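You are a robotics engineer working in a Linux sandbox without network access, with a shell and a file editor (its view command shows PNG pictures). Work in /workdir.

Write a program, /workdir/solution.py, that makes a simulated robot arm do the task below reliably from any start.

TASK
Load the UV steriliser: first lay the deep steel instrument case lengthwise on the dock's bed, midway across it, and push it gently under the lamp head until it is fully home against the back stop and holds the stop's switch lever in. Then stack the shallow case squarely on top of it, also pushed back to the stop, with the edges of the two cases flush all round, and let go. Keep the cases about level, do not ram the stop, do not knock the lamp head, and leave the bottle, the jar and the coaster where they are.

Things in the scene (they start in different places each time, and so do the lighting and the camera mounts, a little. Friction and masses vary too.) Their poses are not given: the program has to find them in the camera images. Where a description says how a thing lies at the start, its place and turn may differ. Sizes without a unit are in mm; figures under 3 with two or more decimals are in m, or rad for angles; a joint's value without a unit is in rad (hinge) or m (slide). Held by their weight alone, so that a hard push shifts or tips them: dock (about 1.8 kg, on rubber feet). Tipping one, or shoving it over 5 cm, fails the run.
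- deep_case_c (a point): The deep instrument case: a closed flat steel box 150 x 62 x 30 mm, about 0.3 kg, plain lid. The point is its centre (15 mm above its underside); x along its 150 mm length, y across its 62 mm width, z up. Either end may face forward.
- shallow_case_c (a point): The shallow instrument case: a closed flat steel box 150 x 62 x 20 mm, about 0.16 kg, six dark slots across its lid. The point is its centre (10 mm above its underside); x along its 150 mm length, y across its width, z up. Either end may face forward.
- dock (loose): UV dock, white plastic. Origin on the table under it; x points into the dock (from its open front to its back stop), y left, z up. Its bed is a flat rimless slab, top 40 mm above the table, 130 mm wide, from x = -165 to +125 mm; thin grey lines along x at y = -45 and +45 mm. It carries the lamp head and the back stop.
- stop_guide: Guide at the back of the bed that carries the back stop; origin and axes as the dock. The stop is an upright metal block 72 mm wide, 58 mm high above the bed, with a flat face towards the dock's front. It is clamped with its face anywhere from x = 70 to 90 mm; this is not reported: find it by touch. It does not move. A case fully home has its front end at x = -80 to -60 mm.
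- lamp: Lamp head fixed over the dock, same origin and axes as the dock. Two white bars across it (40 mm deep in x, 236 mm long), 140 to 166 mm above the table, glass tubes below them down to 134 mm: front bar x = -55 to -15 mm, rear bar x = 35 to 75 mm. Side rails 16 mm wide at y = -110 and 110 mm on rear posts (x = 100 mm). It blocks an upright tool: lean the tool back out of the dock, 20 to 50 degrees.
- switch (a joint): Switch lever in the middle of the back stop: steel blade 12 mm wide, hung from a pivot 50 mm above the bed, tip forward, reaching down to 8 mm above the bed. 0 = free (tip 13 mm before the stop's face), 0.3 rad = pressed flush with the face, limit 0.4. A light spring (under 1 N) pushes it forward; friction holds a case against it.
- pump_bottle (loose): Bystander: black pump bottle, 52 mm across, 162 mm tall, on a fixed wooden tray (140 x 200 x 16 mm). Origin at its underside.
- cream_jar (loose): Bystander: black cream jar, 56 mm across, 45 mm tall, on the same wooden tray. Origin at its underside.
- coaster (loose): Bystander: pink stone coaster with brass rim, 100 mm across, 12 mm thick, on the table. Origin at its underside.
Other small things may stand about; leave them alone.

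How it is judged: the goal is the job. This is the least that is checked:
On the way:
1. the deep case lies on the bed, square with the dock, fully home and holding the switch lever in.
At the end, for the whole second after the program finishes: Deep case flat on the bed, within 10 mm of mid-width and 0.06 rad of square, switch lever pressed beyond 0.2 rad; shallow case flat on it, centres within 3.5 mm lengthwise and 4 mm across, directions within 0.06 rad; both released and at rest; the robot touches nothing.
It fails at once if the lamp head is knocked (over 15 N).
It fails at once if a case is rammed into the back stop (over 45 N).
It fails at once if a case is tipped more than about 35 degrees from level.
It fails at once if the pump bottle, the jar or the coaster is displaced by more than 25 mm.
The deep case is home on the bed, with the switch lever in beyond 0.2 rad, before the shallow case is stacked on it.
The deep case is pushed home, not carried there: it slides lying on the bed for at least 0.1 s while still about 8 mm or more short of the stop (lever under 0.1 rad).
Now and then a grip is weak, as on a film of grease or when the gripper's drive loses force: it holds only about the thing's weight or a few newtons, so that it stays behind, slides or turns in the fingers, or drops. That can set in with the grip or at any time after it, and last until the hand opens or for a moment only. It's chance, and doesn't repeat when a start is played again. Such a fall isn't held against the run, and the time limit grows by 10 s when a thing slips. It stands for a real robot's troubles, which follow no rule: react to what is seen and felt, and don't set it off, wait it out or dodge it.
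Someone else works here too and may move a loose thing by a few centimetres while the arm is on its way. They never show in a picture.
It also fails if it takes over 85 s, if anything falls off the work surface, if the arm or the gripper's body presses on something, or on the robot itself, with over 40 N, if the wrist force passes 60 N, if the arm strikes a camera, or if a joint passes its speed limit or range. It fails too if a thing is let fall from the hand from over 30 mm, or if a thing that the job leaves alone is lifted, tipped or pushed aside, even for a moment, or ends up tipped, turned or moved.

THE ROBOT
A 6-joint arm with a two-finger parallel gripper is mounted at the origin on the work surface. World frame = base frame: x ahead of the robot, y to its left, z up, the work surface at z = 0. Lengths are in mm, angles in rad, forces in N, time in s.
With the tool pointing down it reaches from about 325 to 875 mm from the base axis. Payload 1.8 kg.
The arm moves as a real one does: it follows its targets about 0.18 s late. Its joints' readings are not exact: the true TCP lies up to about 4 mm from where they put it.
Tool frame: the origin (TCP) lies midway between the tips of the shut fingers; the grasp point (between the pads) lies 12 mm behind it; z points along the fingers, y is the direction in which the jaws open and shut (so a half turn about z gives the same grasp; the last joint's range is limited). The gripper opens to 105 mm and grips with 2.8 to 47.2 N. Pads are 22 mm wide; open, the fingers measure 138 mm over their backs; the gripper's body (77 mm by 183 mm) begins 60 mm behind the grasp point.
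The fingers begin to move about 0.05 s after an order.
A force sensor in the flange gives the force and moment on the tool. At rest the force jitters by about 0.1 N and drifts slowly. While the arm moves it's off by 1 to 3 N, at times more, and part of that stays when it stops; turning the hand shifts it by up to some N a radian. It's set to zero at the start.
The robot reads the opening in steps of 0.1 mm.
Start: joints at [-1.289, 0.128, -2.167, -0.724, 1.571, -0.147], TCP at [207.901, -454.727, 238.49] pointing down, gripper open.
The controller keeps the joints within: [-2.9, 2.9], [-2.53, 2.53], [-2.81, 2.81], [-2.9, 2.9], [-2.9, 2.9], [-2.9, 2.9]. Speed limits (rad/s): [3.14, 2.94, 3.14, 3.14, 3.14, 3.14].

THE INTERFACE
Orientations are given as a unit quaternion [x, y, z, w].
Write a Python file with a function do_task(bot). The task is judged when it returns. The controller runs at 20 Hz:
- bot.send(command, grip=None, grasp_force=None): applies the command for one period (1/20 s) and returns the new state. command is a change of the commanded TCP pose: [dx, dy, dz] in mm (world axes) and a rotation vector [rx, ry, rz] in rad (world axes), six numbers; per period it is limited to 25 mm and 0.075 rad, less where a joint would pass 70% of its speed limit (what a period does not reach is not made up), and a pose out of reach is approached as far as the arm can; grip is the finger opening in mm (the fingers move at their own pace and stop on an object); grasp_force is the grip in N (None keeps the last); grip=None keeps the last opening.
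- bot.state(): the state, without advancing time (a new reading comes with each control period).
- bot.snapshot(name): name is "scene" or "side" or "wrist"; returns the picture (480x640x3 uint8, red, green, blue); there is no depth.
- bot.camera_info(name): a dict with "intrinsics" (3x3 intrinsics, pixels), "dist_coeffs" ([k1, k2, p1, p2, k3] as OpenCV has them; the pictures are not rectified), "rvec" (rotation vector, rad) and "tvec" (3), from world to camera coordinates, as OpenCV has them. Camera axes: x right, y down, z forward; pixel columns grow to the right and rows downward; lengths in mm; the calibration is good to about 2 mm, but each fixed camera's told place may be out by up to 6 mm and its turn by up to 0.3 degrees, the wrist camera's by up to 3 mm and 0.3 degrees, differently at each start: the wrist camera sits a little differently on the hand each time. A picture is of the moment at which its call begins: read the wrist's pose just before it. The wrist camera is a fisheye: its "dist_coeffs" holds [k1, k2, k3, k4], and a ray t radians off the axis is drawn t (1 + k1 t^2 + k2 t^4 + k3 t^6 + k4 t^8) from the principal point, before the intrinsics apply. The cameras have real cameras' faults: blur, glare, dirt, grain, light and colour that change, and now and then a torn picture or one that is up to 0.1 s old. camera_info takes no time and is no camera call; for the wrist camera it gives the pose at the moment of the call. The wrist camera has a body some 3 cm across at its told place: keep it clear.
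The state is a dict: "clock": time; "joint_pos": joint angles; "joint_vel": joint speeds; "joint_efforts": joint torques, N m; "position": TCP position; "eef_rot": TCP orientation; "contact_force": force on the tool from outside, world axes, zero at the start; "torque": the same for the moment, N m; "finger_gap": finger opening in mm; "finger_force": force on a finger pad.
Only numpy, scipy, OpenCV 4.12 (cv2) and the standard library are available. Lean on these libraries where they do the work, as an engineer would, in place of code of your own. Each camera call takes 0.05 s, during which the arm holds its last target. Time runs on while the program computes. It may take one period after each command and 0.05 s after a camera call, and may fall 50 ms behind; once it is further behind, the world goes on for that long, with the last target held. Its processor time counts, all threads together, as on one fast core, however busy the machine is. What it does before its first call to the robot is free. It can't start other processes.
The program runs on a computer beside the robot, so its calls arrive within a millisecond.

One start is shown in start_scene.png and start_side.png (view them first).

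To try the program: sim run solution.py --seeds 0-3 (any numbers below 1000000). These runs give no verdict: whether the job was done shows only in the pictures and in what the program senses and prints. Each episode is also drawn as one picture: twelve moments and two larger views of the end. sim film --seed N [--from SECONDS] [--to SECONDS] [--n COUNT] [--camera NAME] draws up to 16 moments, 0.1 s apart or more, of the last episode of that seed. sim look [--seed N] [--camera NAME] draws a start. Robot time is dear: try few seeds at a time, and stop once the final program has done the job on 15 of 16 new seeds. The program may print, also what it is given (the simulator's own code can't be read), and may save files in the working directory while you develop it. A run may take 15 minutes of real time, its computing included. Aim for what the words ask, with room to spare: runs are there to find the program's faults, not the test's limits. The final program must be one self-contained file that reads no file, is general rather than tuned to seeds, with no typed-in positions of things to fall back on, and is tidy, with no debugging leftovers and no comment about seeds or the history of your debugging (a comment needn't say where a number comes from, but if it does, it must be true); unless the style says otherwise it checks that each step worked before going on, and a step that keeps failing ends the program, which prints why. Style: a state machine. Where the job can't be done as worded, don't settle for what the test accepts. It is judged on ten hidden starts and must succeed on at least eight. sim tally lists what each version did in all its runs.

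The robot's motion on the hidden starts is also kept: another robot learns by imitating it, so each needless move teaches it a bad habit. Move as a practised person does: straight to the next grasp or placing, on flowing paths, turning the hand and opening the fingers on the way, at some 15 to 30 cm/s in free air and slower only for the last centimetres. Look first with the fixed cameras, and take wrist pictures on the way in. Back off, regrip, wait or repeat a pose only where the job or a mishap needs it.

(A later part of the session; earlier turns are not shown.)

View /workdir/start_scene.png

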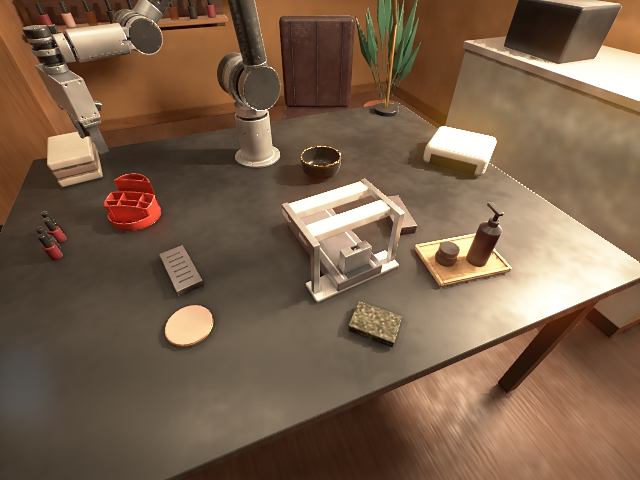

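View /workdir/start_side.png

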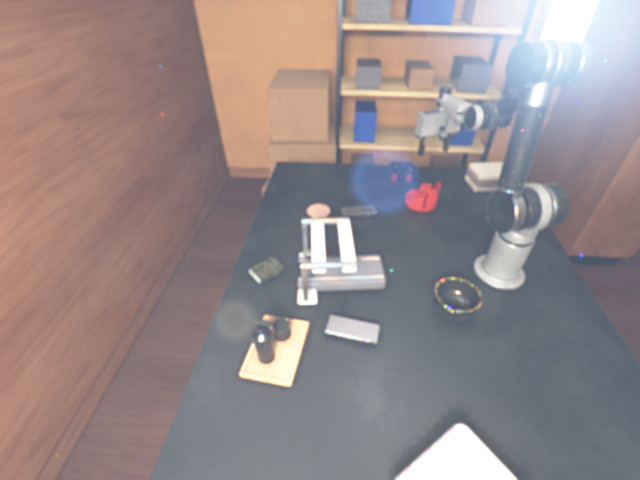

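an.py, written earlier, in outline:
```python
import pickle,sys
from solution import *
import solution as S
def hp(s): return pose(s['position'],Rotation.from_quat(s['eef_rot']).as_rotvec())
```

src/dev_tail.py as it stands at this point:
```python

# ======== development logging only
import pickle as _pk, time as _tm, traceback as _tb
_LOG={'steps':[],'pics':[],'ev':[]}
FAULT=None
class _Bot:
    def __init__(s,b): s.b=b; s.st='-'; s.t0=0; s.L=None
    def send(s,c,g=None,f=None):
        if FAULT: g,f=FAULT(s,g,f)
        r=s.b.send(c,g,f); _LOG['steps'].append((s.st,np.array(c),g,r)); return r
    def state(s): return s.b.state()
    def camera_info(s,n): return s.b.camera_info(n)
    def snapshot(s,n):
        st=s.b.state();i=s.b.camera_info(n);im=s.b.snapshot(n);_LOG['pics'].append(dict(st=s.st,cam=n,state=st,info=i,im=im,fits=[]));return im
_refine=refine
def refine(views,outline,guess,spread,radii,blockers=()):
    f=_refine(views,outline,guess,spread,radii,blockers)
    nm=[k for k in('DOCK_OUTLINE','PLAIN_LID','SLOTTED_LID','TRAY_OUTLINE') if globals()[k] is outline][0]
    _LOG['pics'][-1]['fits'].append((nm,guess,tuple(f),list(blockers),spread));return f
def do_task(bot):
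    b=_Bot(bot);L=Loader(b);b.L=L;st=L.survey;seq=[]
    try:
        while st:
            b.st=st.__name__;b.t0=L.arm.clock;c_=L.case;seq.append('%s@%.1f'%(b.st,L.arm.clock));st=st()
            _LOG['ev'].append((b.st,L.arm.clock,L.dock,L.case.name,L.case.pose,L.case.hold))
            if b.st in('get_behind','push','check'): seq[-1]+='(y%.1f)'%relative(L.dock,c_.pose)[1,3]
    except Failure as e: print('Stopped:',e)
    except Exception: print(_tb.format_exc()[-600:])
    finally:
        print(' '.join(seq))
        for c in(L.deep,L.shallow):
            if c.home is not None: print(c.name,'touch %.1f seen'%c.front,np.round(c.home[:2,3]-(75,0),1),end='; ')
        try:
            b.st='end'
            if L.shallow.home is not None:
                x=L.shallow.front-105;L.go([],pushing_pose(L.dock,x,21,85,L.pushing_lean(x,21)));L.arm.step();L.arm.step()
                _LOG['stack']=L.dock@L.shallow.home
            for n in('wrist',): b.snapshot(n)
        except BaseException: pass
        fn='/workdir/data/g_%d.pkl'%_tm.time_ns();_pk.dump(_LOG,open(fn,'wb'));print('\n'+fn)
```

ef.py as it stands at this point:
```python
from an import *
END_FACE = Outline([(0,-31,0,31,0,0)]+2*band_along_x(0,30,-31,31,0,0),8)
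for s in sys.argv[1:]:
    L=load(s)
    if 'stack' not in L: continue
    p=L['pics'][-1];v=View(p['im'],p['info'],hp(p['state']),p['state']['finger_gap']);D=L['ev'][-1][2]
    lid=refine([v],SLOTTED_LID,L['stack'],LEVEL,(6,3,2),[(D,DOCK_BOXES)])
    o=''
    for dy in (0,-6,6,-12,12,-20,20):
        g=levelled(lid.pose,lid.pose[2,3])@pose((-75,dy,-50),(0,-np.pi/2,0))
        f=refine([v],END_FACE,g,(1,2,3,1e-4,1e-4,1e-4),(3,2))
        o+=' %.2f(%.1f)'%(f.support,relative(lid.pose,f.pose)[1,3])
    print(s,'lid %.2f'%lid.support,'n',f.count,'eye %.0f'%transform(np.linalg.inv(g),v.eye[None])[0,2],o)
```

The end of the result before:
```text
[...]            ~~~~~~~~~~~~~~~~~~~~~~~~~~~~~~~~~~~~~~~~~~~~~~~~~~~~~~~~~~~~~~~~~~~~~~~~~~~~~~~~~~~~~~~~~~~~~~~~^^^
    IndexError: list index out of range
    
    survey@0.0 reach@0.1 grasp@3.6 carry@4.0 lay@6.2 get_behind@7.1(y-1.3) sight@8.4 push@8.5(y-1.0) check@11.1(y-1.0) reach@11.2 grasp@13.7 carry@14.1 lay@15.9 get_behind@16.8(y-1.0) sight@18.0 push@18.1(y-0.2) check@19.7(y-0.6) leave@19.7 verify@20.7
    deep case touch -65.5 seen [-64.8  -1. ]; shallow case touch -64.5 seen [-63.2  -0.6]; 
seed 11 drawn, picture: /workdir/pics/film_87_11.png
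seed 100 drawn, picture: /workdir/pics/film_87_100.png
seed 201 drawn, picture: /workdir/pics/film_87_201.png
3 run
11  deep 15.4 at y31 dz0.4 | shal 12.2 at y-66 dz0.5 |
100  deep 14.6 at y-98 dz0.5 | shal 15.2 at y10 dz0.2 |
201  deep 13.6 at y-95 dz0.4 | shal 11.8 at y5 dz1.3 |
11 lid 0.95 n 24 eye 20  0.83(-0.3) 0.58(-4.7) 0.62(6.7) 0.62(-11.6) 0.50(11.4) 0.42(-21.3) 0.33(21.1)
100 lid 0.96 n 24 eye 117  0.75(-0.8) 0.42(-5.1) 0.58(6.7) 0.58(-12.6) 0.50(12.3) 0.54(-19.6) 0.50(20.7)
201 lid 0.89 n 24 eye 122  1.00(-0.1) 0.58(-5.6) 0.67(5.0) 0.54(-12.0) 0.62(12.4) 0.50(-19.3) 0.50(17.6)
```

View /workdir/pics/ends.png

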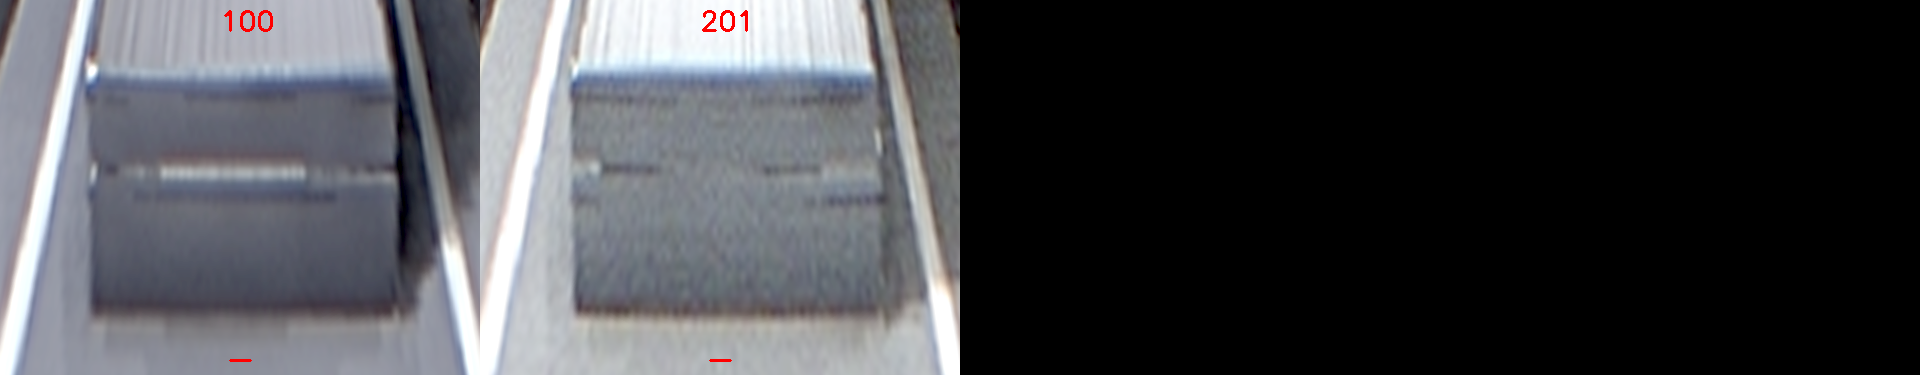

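```bash
cd /workdir && sed -i "s/'TRAY_OUTLINE')/'TRAY_OUTLINE','END_FACE')/" src/dev_tail.py && cat src/a_vision.py src/b_motion.py src/c_task.py > solution.py && sed "s/p=L\['pics'\]\[-1\]/p=[q for q in L['pics'] if q['st']=='verify'][-1]/" ef.py > ef2.py && python3 ef2.py 11 100 201; awk 'length>120' solution.py; md5sum solution.py; sim run solution.py --seeds 300-303
```

```text
11 lid 0.95 n 24 eye 9  0.71(1.0) 0.88(-5.6) 0.88(5.8) 0.67(-12.2) 0.42(10.3) 0.54(-19.9) 0.42(21.0)
100 lid 0.98 n 24 eye 101  0.92(-0.7) 0.58(-4.2) 0.38(6.9) 0.71(-11.3) 0.46(10.3) 0.58(-19.4) 0.54(19.1)
201 lid 0.93 n 24 eye 105  0.92(-0.1) 0.58(-6.9) 0.58(5.4) 0.62(-12.3) 0.46(12.0) 0.50(-19.6) 0.50(19.3)
bd69099d1a18aa2d8c9a1b1e8379d6d0  solution.py
seed 300: ran (23.15 s, 0.75 s of it while the program computed)
  peaks (forces smoothed over 0.04 s; joint_speed as a share of its limit): {'wrist_N': 12.16, 'joint_speed': 0.53}; upsets: ['deep_case was moved 15 mm at 3.3 s']
  printed:
    Both cases are home, 0.5 mm apart lengthwise and 1.1 mm across.
seed 301: ran (22.65 s, 1.05 s of it while the program computed)
  peaks (forces smoothed over 0.04 s; joint_speed as a share of its limit): {'wrist_N': 13.45, 'joint_speed': 0.49}; upsets: ['deep_case was moved 23 mm at 3.0 s']
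  printed:
    Both cases are home, 0.6 mm apart lengthwise and 0.9 mm across.
seed 302: ran (22.07 s, 0.68 s of it while the program computed)
  peaks (forces smoothed over 0.04 s; joint_speed as a share of its limit): {'wrist_N': 7.82, 'joint_speed': 0.55}; upsets: ['deep_case was moved 35 mm at 1.6 s']
  printed:
    Both cases are home, 1.0 mm apart lengthwise and 0.7 mm across.
seed 303: ran (23.27 s, 0.68 s of it while the program computed)
  peaks (forces smoothed over 0.04 s; joint_speed as a share of its limit): {'wrist_N': 10.3, 'joint_speed': 0.55}
  printed:
    Both cases are home, 0.7 mm apart lengthwise and 0.5 mm across.
seed 300 drawn, picture: /workdir/pics/film_91_300.png
seed 301 drawn, picture: /workdir/pics/film_91_301.png
seed 302 drawn, picture: /workdir/pics/film_91_302.png
seed 303 drawn, picture: /workdir/pics/film_91_303.png
4 run
```

```bash
cd /workdir && cat > fe.py <<'E'
import cv2,sys,glob,os,numpy as np
out=[]
for s in sys.argv[1:]:
    im=cv2.imread(max(glob.glob(f'pics/film_*_{s}.png'),key=os.path.getmtime))[675:,:600]
    c=cv2.resize(im[110:280,225:345],None,fx=4,fy=4,interpolation=cv2.INTER_CUBIC);cv2.putText(c,s,(10,30),0,1,(0,0,255),2);out.append(c)
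while len(out)%4: out.append(0*out[0])
cv2.imwrite('pics/fe.png',np.vstack([np.hstack(out[i:i+4]) for i in range(0,len(out),4)]))
E
sim run solution.py --seeds 304-307 | sed 's/(forces smoothed.*limit)//'; python3 fe.py 300 301 302 303 304 305 306 307
```

View /workdir/pics/fe.png

```text
seed 304: ran (20.02 s, 0.72 s of it while the program computed)
  peaks : {'wrist_N': 10.0, 'joint_speed': 0.55}
  printed:
    Both cases are home, 0.5 mm apart lengthwise and 0.5 mm across.
seed 305: ran (24.81 s, 0.76 s of it while the program computed)
  peaks : {'wrist_N': 9.3, 'joint_speed': 0.56}; upsets: ['deep_case was moved 32 mm at 3.7 s']
  printed:
    Both cases are home, 0.9 mm apart lengthwise and 2.4 mm across.
seed 306: ran (24.35 s, 0.7 s of it while the program computed)
  peaks : {'wrist_N': 12.63, 'joint_speed': 0.46}; upsets: ['deep_case was moved 31 mm at 3.4 s']
  printed:
    Both cases are home, 0.5 mm apart lengthwise and 2.3 mm across.
seed 307: ran (22.37 s, 0.97 s of it while the program computed)
  peaks : {'wrist_N': 9.89, 'joint_speed': 0.56}
  printed:
    Both cases are home, 1.0 mm apart lengthwise and 0.0 mm across.
seed 304 drawn, picture: /workdir/pics/film_95_304.png
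seed 305 drawn, picture: /workdir/pics/film_95_305.png
seed 306 drawn, picture: /workdir/pics/film_95_306.png
seed 307 drawn, picture: /workdir/pics/film_95_307.png
4 run
```

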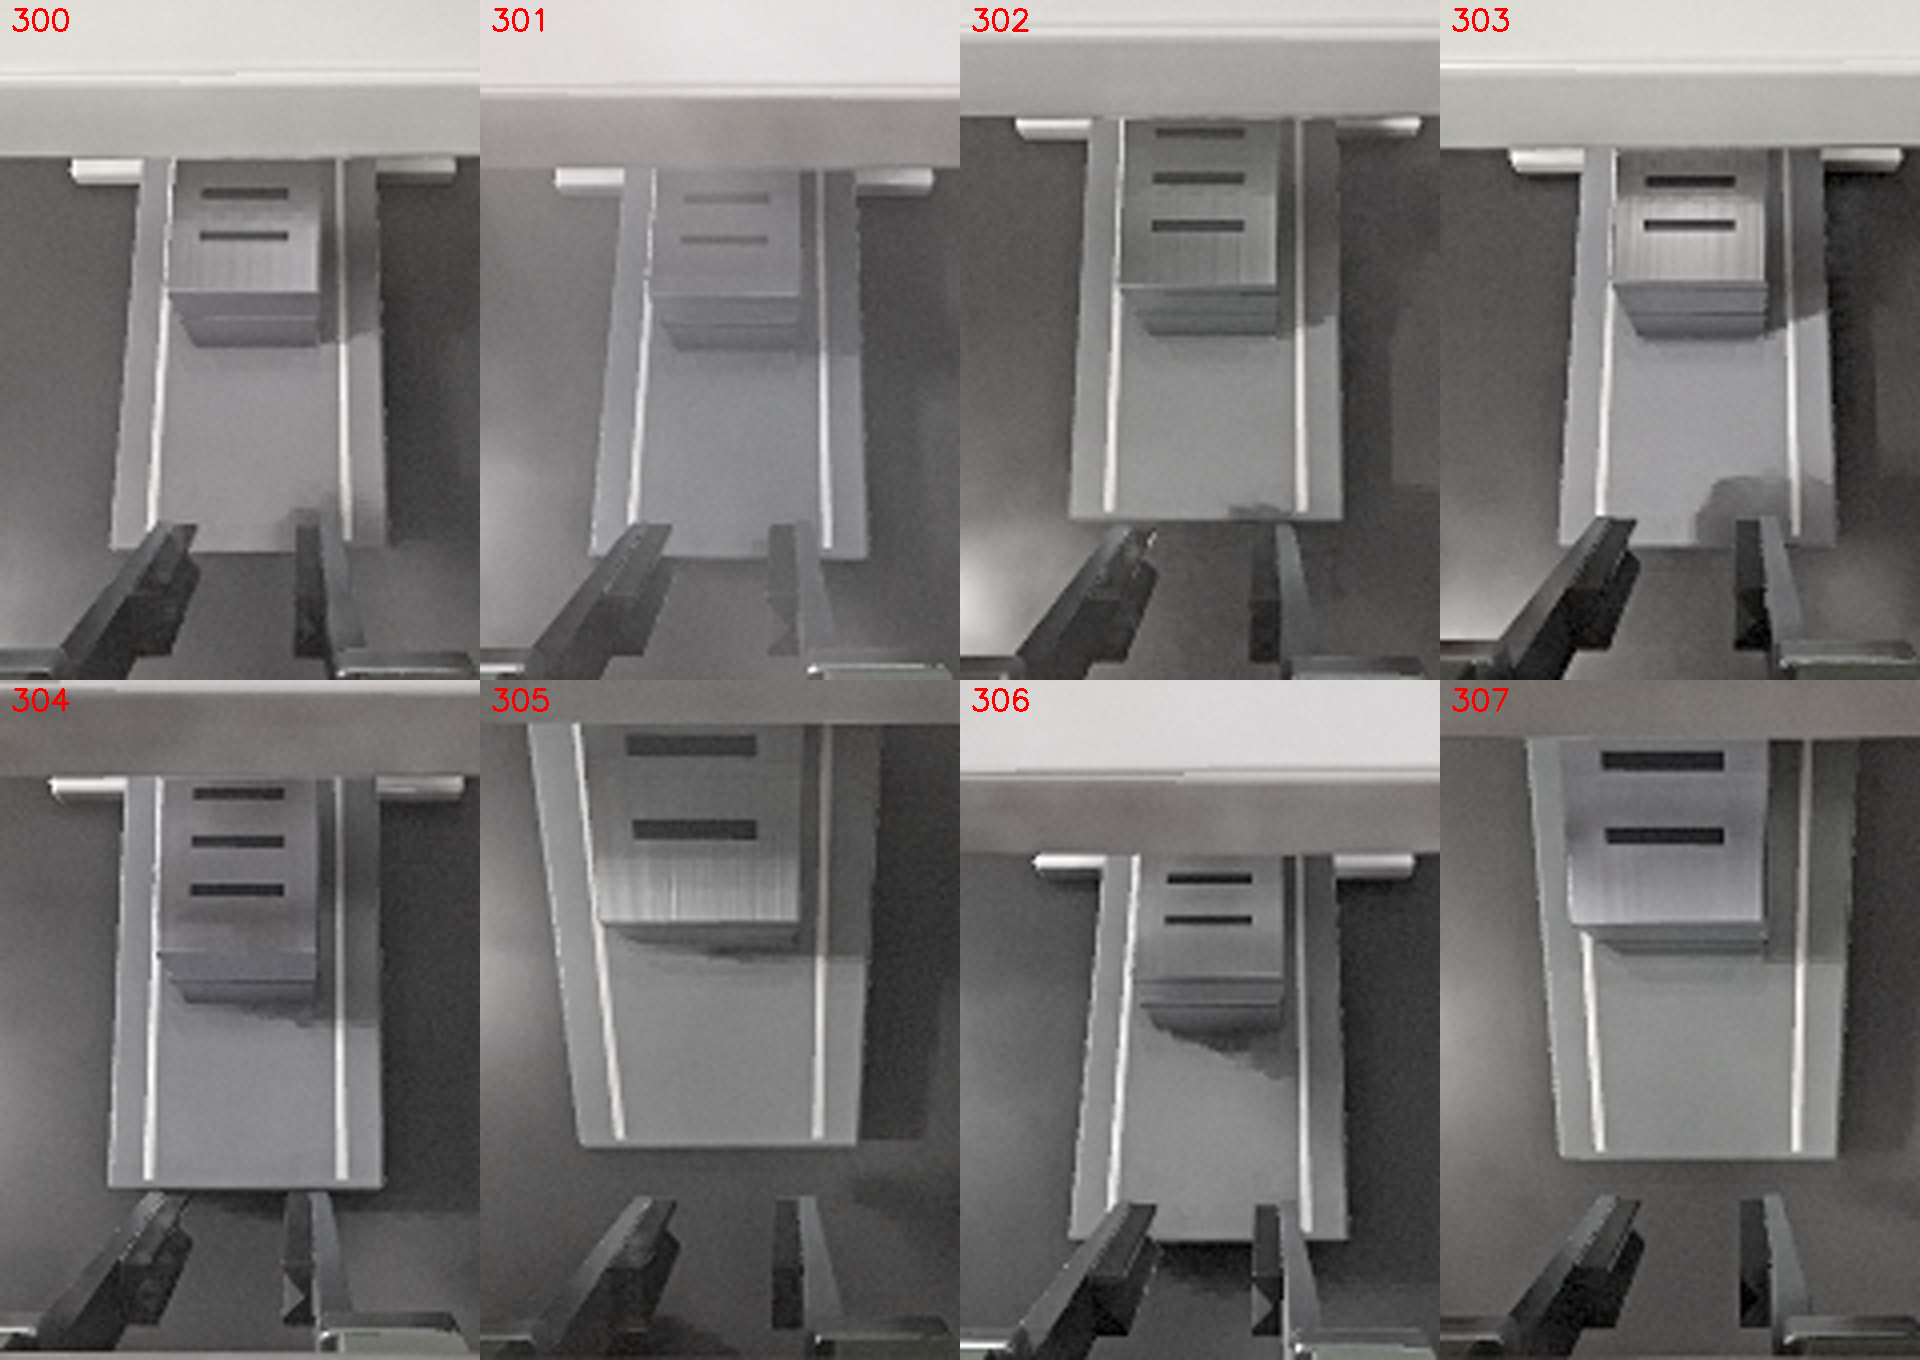

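```bash
cd /workdir && cat > dr.py <<'E'
from an import *
for s in sys.argv[1:]:
    L=load(s);ev=L['ev'];D=ev[-1][2]
    def lid(p):
        v=View(p['im'],p['info'],hp(p['state']),p['state']['finger_gap'])
        g=[f for f in p['fits'] if f[0]=='SLOTTED_LID'][0][2][0] if p['fits'] else L['stack']
        f=refine([v],SLOTTED_LID,g,LEVEL,(4,3,2),[(D,DOCK_BOXES)]);d=refine([v],DOCK_OUTLINE,D,LEVEL,(6,4,2),[(D,DOCK_BOXES),(f.pose,case_boxes(50))])
        R=relative(D,f.pose@level_pose(-75,0));R2=relative(d.pose,f.pose@level_pose(-75,0))
        return 'end %5.1f yaw150 %5.1f (vs seen dock %5.1f %5.1f) hand %4.1f yaw %4.1f'%(R[1,3],150*yaw_of(R),R2[1,3],150*yaw_of(R2),relative(D,v.hand)[1,3],150*yaw_of(relative(D,v.hand)))
    P=L['pics'];last=lambda n:[p for p in P if p['st']==n][-1]
    print(s,'|',lid(last('sight')),'|',lid(last('check')))
E
python3 dr.py 100 101 102 103 104 105 106 107 201 204 206 11 20 25 32; python3 an.py s 206 19.0 21.2
```

```text
100 | end   0.6 yaw150   0.4 (vs seen dock   0.4   0.0) hand -0.1 yaw -0.2 | end  -0.2 yaw150   1.4 (vs seen dock  -0.3   1.5) hand  1.2 yaw  0.1
101 | end  -0.2 yaw150  -1.4 (vs seen dock  -1.1  -1.0) hand -1.4 yaw  0.7 | end  -1.0 yaw150   0.4 (vs seen dock  -1.2   0.7) hand -3.5 yaw -0.1
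102 | end   1.2 yaw150  -2.0 (vs seen dock   0.5  -1.4) hand  0.3 yaw  0.5 | end  -1.0 yaw150   0.3 (vs seen dock  -0.8   0.6) hand -2.7 yaw -0.1
103 | end  -0.4 yaw150   0.2 (vs seen dock   0.2   0.3) hand -1.1 yaw  0.9 | end  -0.8 yaw150  -1.5 (vs seen dock  -0.0  -1.5) hand -2.1 yaw -0.0
104 | end  -0.3 yaw150   0.7 (vs seen dock  -0.2   0.4) hand -1.0 yaw -0.1 | end  -0.7 yaw150  -0.6 (vs seen dock  -0.4  -1.2) hand -2.6 yaw -0.3
105 | end  -0.2 yaw150   1.2 (vs seen dock   0.1   1.2) hand -0.6 yaw  0.1 | end  -1.5 yaw150   0.9 (vs seen dock  -0.6   0.9) hand -2.1 yaw -0.1
106 | end  -0.3 yaw150   0.3 (vs seen dock   0.2  -0.6) hand -0.1 yaw  0.5 | end  -2.8 yaw150  -0.6 (vs seen dock  -2.5  -1.3) hand -4.3 yaw -0.1
107 | end  -0.4 yaw150   0.8 (vs seen dock  -0.8   0.3) hand -2.2 yaw  0.4 | end  -0.7 yaw150  -0.3 (vs seen dock  -0.5  -1.0) hand -2.6 yaw -0.1
201 | end   0.2 yaw150  -1.2 (vs seen dock   0.8  -1.2) hand  0.0 yaw  0.5 | end  -1.1 yaw150   0.5 (vs seen dock  -0.7   0.5) hand -2.8 yaw -0.1
204 | end   0.4 yaw150   1.4 (vs seen dock   0.5   0.8) hand  0.0 yaw -0.1 | end   1.1 yaw150   1.8 (vs seen dock   1.4   1.4) hand  2.4 yaw  0.2
206 | end   1.0 yaw150   2.3 (vs seen dock   0.8   2.1) hand -0.8 yaw -0.5 | end   0.4 yaw150   2.9 (vs seen dock   0.8   2.1) hand  2.6 yaw  0.3
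11 | end  -0.8 yaw150   0.4 (vs seen dock   0.9   0.2) hand -1.0 yaw  0.1 | end  -2.2 yaw150   0.1 (vs seen dock  -0.5   0.2) hand -3.5 yaw -0.5
19.03 get_be [-141.0   -0.8   77.1] l30 c [0.0 0.0 0.0] lag [-2.7  2.6 -2.6] F [ 1.7 -0.7 -0.2] g48.0 f0
19.13 push   [-141.7   -0.8   77.1] l30 c [0.7 3.2 0.0] lag [-1.3  5.8 -2.6] F [ 1.5 -0.9  0.0] g37.5 f0
19.18 push   [-141.9   -0.4   76.7] l30 c [1.5 0.0 0.0] lag [ 0.5  5.3 -2.2] F [ 2.0 -1.5 -0.6] g36.5 f0
19.23 push   [-142.2    0.9   76.7] l30 c [ 2.2 -0.6  0.0] lag [ 3.0  3.4 -2.2] F [ 1.8 -1.6 -0.5] g36.2 f0
19.28 push   [-142.5    2.3   76.4] l30 c [ 3.0 -1.6  0.0] lag [ 6.3  0.5 -1.9] F [ 1.7 -0.9  1.2] g36.1 f0
19.33 push   [-143.2    2.8   74.2] l30 c [ 3.8 -1.6  0.0] lag [10.8 -1.6  0.3] F [ 1.3 -0.5  0.0] g36.0 f0
19.38 push   [-142.5    2.8   72.2] l29 c [ 4.0 -0.6  0.0] lag [14.0 -2.2  2.3] F [ 1.0 -0.9  0.1] g36.0 f0
19.43 push   [-139.9    2.8   71.7] l29 c [ 4.0 -0.1  0.0] lag [15.4 -2.3  2.8] F [ 0.5 -1.3 -0.1] g36.0 f0
19.48 push   [-136.3    2.9   72.1] l30 c [ 4.0 -0.0  0.0] lag [15.9 -2.4  2.4] F [ 0.9 -0.9 -0.3] g36.0 f0
19.53 push   [-132.6    2.9   72.6] l30 c [ 4.0 -0.0  0.0] lag [16.2 -2.4  1.9] F [ 1.1 -1.1 -0.7] g36.0 f0
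19.58 push   [-128.8    3.0   73.1] l30 c [4.0 0.5 0.0] lag [16.3 -2.0  1.4] F [ 0.9 -0.5 -0.6] g36.0 f0
19.63 push   [-124.9    3.0   73.3] l30 c [4.0 0.5 0.0] lag [16.4 -1.5  1.2] F [ 0.4 -0.7 -0.4] g36.0 f0
19.68 push   [-120.9    3.0   73.4] l30 c [4.0 0.5 0.0] lag [16.5 -1.1  1.1] F [ 2.0 -0.8 -0.4] g36.0 f0
19.73 push   [-116.9    3.1   73.4] l30 c [4.0 0.5 0.0] lag [16.5 -0.6  1.1] F [ 0.8 -0.5 -0.9] g36.0 f0
19.78 push   [-112.9    3.1   73.4] l30 c [ 4.0 -0.0  0.0] lag [16.5 -0.7  1.1] F [ 0.1 -0.4 -0.4] g36.0 f0
19.83 push   [-108.9    3.2   73.4] l30 c [ 4.0 -0.1  0.0] lag [16.4 -0.8  1.1] F [ 0.8 -1.0 -0.2] g36.0 f0
19.88 push   [-104.8    3.2   73.4] l30 c [ 4.0 -0.1  0.0] lag [16.3 -0.9  1.1] F [ 0.2 -0.9  0.3] g36.0 f0
19.93 push   [-100.8    3.3   73.4] l30 c [ 3.4 -0.1  0.0] lag [15.7 -1.0  1.1] F [1.0 0.2 0.5] g36.0 f0
19.98 push   [-96.9   3.3  73.5] l30 c [ 2.9 -0.1  0.0] lag [14.7 -1.1  1.0] F [ 1.3 -1.0  1.3] g36.0 f0
20.03 push   [-93.2   3.3  73.5] l30 c [ 2.3 -0.0  0.0] lag [13.3 -1.1  1.0] F [ 0.5 -0.7  0.1] g36.0 f0
20.08 push   [-89.8   3.4  73.6] l30 c [ 1.8 -0.0  0.0] lag [11.7 -1.2  0.9] F [ 0.5 -0.4  0.2] g36.0 f0
20.13 push   [-86.6   3.4  73.6] l30 c [ 1.2 -0.0  0.0] lag [ 9.7 -1.3  0.9] F [ 0.8 -1.1  0.2] g36.0 f0
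20.18 push   [-83.8   3.4  73.9] l30 c [ 0.8 -0.0  0.0] lag [ 7.6 -1.4  0.6] F [ 1.4 -0.9  0.3] g36.0 f0
20.23 push   [-81.4   3.5  74.3] l30 c [ 0.8 -0.0  0.0] lag [ 6.0 -1.4  0.2] F [ 1.2 -0.6 -0.5] g36.0 f0
20.28 push   [-79.5   3.5  74.6] l30 c [ 0.8 -0.0  0.0] lag [ 4.9 -1.5 -0.1] F [ 1.1 -0.2  0.3] g36.0 f0
20.33 push   [-78.0   3.5  74.8] l30 c [ 0.8 -0.0  0.0] lag [ 4.3 -1.5 -0.3] F [ 1.1 -0.6 -0.4] g36.0 f0
20.38 push   [-76.8   3.5  74.8] l30 c [ 0.8 -0.0  0.0] lag [ 3.9 -1.6 -0.3] F [ 1.2 -1.2 -0.6] g36.0 f0
20.43 push   [-75.8   3.5  74.9] l30 c [ 0.8 -0.0  0.0] lag [ 3.6 -1.6 -0.4] F [ 0.9 -0.7 -0.8] g36.0 f0
20.48 push   [-74.8   3.5  74.9] l30 c [ 0.8 -0.0  0.0] lag [ 3.4 -1.6 -0.4] F [ 1.7 -0.4 -0.4] g36.0 f0
20.53 push   [-73.9   3.4  74.9] l30 c [ 0.8 -0.0  0.0] lag [ 3.3 -1.5 -0.4] F [ 1.5 -0.3 -0.4] g36.0 f0
20.58 push   [-72.9   2.9  75.0] l30 c [0.8 0.2 0.0] lag [ 3.1 -0.9 -0.5] F [ 1.0 -0.4 -0.2] g36.0 f0
20.63 push   [-72.1   2.6  74.9] l30 c [0.8 0.6 0.0] lag [ 3.1 -0.0 -0.4] F [-7.5  0.4  2.1] g36.0 f5
20.68 push   [-71.8   2.6  74.9] l30 c [-8.2  0.0 -0.0] lag [-5.3  0.0 -0.4] F [-9.6  0.5  3.3] g36.0 f5
20.78 finish [-71.7   2.6  75.0] l30 c [-0.8  0.0  0.2] lag [-6.2  0.0 -0.3] F [-8.2  0.4  1.3] g36.0 f5
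20.83 finish [-71.9   2.6  75.5] l30 c [-2.4 -0.0  0.7] lag [-8.4  0.0 -0.1] F [-4.7  0.2 -1.4] g36.0 f3
20.88 finish [-72.3   2.6  77.1] l30 c [-4.1  0.0  1.2] lag [-12.1   0.1  -0.5] F [ 1.7 -1.3 -1.0] g36.0 f0
20.93 finish [-73.6   2.6  79.3] l31 c [-5.7 -0.0  1.7] lag [-16.5   0.1  -0.9] F [ 1.7 -0.7 -1.0] g36.0 f0
20.98 finish [-76.6   2.5  80.8] l31 c [-7.1 -0.0  2.1] lag [-20.6   0.1  -0.3] F [ 2.1 -1.5  0.5] g36.0 f0
21.03 finish [-81.3   2.5  81.8] l31 c [-7.2 -0.0  2.2] lag [-23.0   0.2   0.9] F [ 2.2 -1.7 -0.9] g36.0 f0
21.08 finish [-86.9   2.5  82.7] l31 c [-6.5 -0.0  1.9] lag [-23.9   0.2   2.0] F [ 3.4 -2.3  0.2] g36.0 f0
21.13 finish [-93.0   2.4  83.9] l31 c [-5.4 -0.0  1.6] lag [-23.2   0.3   2.3] F [ 2.8 -2.1 -0.1] g36.0 f0
21.18 finish [-99.1   2.4  85.3] l31 c [-4.3  0.0  1.3] lag [-21.4   0.3   2.2] F [ 2.2 -1.3  0.8] g36.0 f0
Traceback (most recent call last):
  File "/workdir/dr.py", line 11, in <module>
    print(s,'|',lid(last('sight')),'|',lid(last('check')))
                    ~~~~^^^^^^^^^
  File "/workdir/dr.py", line 10, in <lambda>
    P=L['pics'];last=lambda n:[p for p in P if p['st']==n][-1]
                              ~~~~~~~~~~~~~~~~~~~~~~~~~~~~^^^^
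IndexError: list index out of range
```

```bash
cd /workdir && sim run solution.py --seeds 308-311 | sed 's/(forces smoothed.*limit)//'
```

```text
seed 308: ran (21.07 s, 0.72 s of it while the program computed)
  peaks : {'wrist_N': 7.85, 'joint_speed': 0.54}; upsets: ['deep_case was moved 21 mm at 1.4 s']
  printed:
    11.4 s, shallow case: things are not where they were, so the path is planned anew
    Both cases are home, 1.2 mm apart lengthwise and 0.8 mm across.
seed 309: ran (21.22 s, 0.62 s of it while the program computed)
  peaks : {'wrist_N': 8.34, 'joint_speed': 0.55}
  printed:
    Both cases are home, 0.7 mm apart lengthwise and 0.5 mm across.
seed 310: ran (22.87 s, 0.67 s of it while the program computed)
  peaks : {'wrist_N': 12.88, 'joint_speed': 0.56}
  printed:
    Both cases are home, 0.8 mm apart lengthwise and 1.5 mm across.
seed 311: ran (22.09 s, 0.79 s of it while the program computed)
  peaks : {'wrist_N': 10.49, 'joint_speed': 0.53}
  printed:
    Both cases are home, 0.5 mm apart lengthwise and 0.4 mm across.
seed 308 drawn, picture: /workdir/pics/film_99_308.png
seed 309 drawn, picture: /workdir/pics/film_99_309.png
seed 310 drawn, picture: /workdir/pics/film_99_310.png
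seed 311 drawn, picture: /workdir/pics/film_99_311.png
4 run
```

```bash
cd /workdir && sim run solution.py --seeds 312-315 | sed 's/(forces smoothed.*limit)//'; python3 fe.py 308 309 310 311 312 313 314 315; md5sum solution.py; sim tally | tail -40
```

View /workdir/pics/fe.png

```text
seed 312: ran (21.8 s, 0.55 s of it while the program computed)
  peaks : {'wrist_N': 8.59, 'joint_speed': 0.52}; upsets: ['deep_case was moved 31 mm at 2.1 s']
  printed:
    Both cases are home, 0.8 mm apart lengthwise and 0.4 mm across.
seed 313: ran (23.62 s, 0.68 s of it while the program computed)
  peaks : {'wrist_N': 10.17, 'joint_speed': 0.52}; upsets: ['deep_case was moved 16 mm at 3.3 s']
  printed:
    Both cases are home, 0.7 mm apart lengthwise and 0.4 mm across.
seed 314: ran (24.72 s, 0.72 s of it while the program computed)
  peaks : {'wrist_N': 9.92, 'joint_speed': 0.51}; upsets: ['deep_case was moved 18 mm at 3.5 s']
  printed:
    16.1 s, shallow case: it shifted in the fingers
    Both cases are home, 0.6 mm apart lengthwise and 0.1 mm across.
seed 315: ran (22.62 s, 0.57 s of it while the program computed)
  peaks : {'wrist_N': 8.12, 'joint_speed': 0.51}
  printed:
    Both cases are home, 1.0 mm apart lengthwise and 1.3 mm across.
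seed 312 drawn, picture: /workdir/pics/film_103_312.png
seed 313 drawn, picture: /workdir/pics/film_103_313.png
seed 314 drawn, picture: /workdir/pics/film_103_314.png
seed 315 drawn, picture: /workdir/pics/film_103_315.png
4 run
bd69099d1a18aa2d8c9a1b1e8379d6d0  solution.py
versions 1-4: 39 runs
version 5, dev.py: 2 runs, on seeds 3-4; peak wrist force 10 N, highest fall 0 mm, largest shift of a thing to be left alone 0 mm
version 6, dev.py: 4 runs, on seeds 0-3; peak wrist force 11 N, highest fall 0 mm, largest shift of a thing to be left alone 0 mm
version 7, dev.py: 4 runs, on seeds 3-6; peak wrist force 10 N, highest fall 0 mm, largest shift of a thing to be left alone 0 mm
version 8, dev.py: 4 runs, on seeds 11,20,25,32; peak wrist force 11 N, highest fall 0 mm, largest shift of a thing to be left alone 0 mm
version 9, dev.py: 4 runs, on seeds 0-1,4,6; peak wrist force 19 N, highest fall 12 mm, largest shift of a thing to be left alone 0 mm
version 10, dev.py: 4 runs, on seeds 0,2,6-7; peak wrist force 12 N, highest fall 25 mm, largest shift of a thing to be left alone 0 mm
version 11, dev.py: 4 runs, on seeds 2,8-10; peak wrist force 11 N, highest fall 0 mm, largest shift of a thing to be left alone 0 mm
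version 12, dev.py: 8 runs, on seeds 100-107; peak wrist force 11 N, highest fall 0 mm, largest shift of a thing to be left alone 0 mm
version 13, solution.py: 8 runs, on seeds 200-207; peak wrist force 14 N, highest fall 0 mm, largest shift of a thing to be left alone 0 mm
version 14, dev.py: 3 runs, on seeds 201,204,206; peak wrist force 12 N, highest fall 0 mm, largest shift of a thing to be left alone 0 mm
version 15, dev.py: 3 runs, on seeds 11,100,201; peak wrist force 8 N, highest fall 0 mm, largest shift of a thing to be left alone 0 mm
version 16, solution.py as it stands: 16 runs, on seeds 300-315; peak wrist force 13 N, highest fall 0 mm, largest shift of a thing to be left alone 0 mm
```

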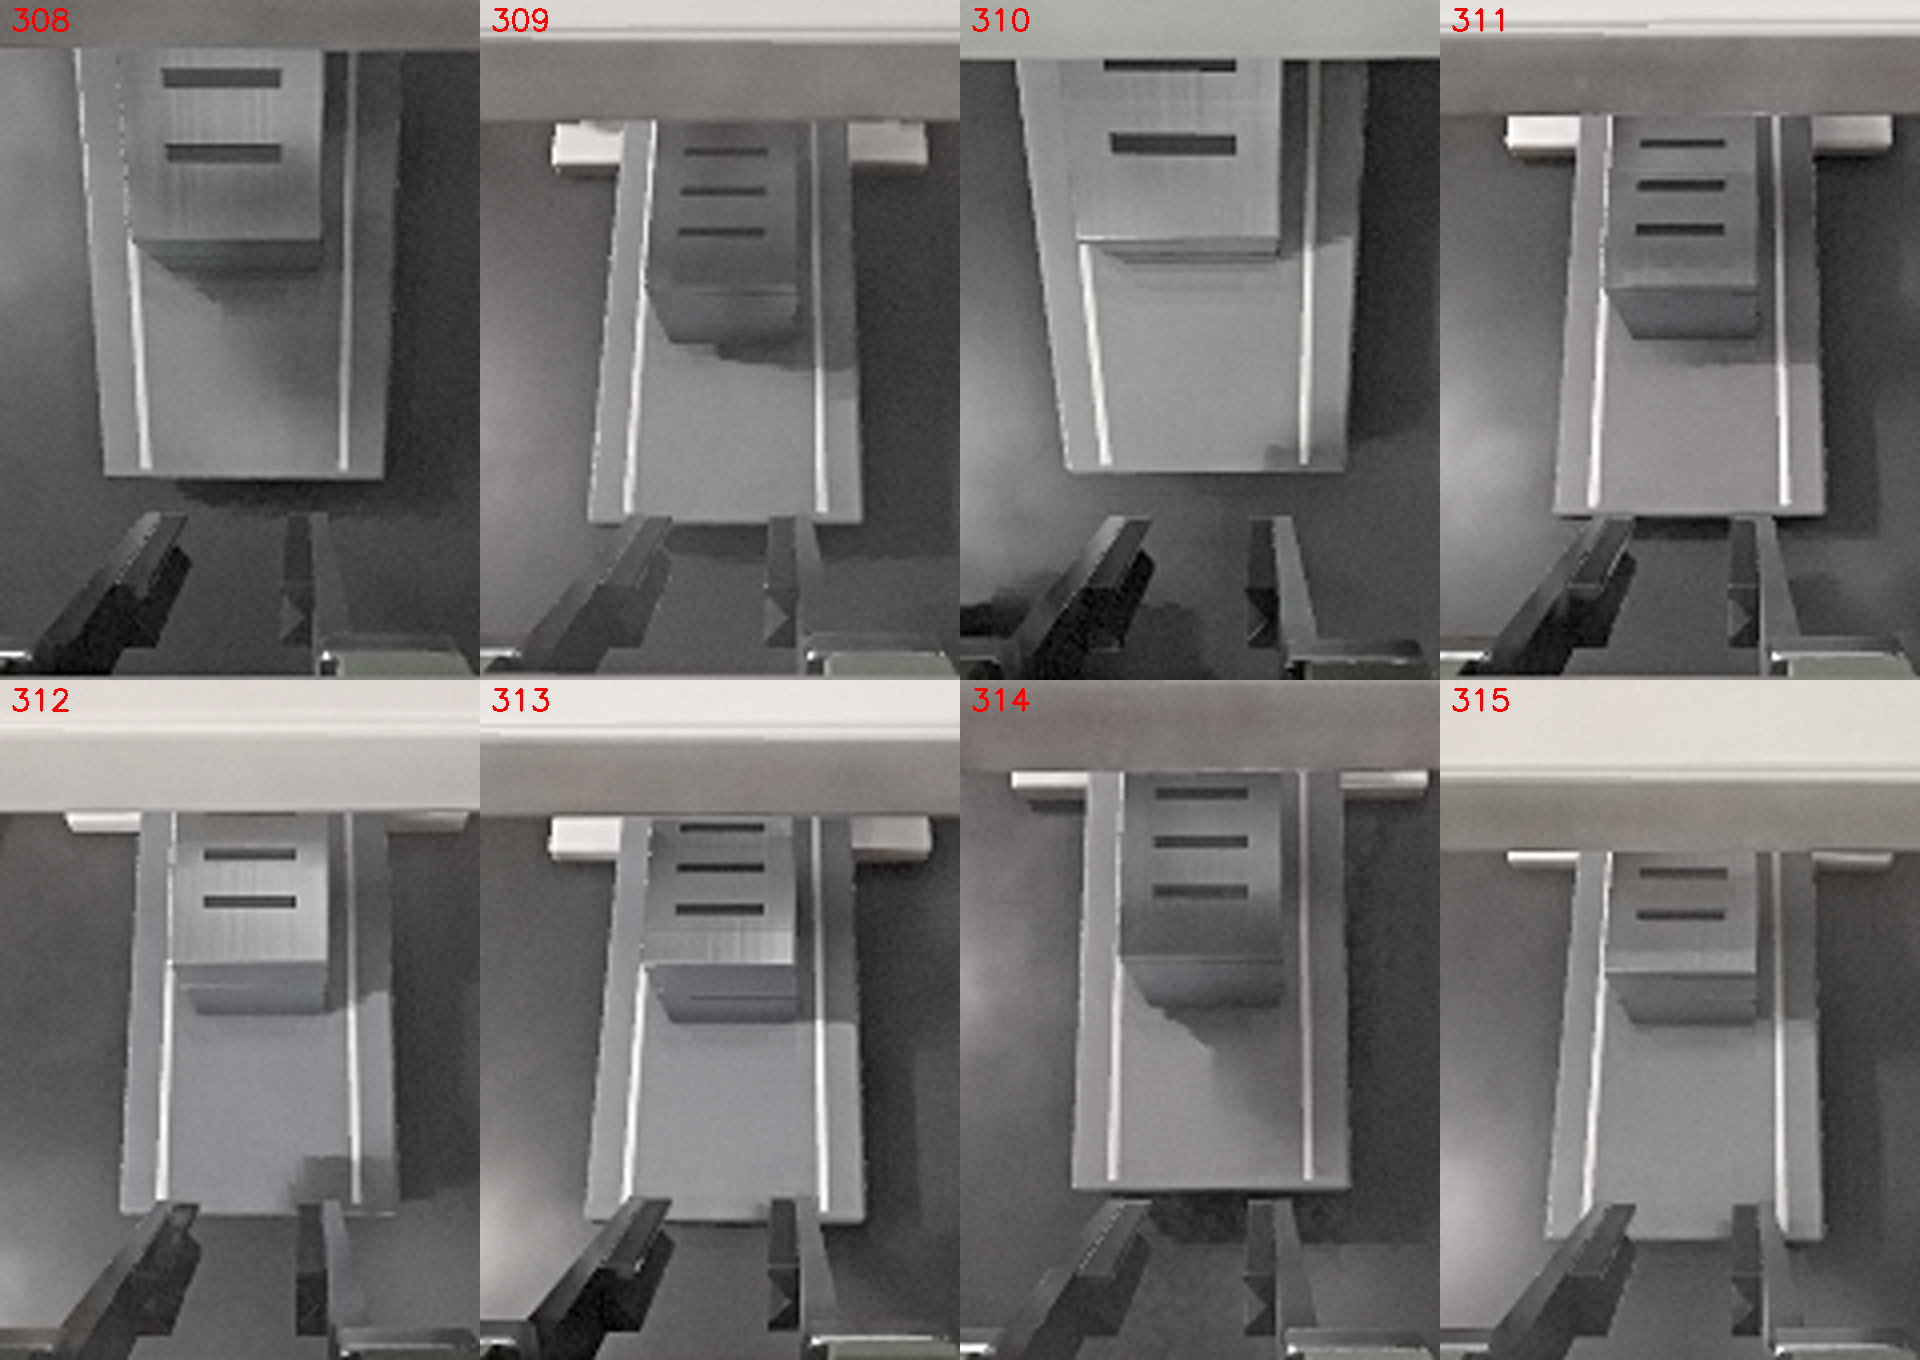

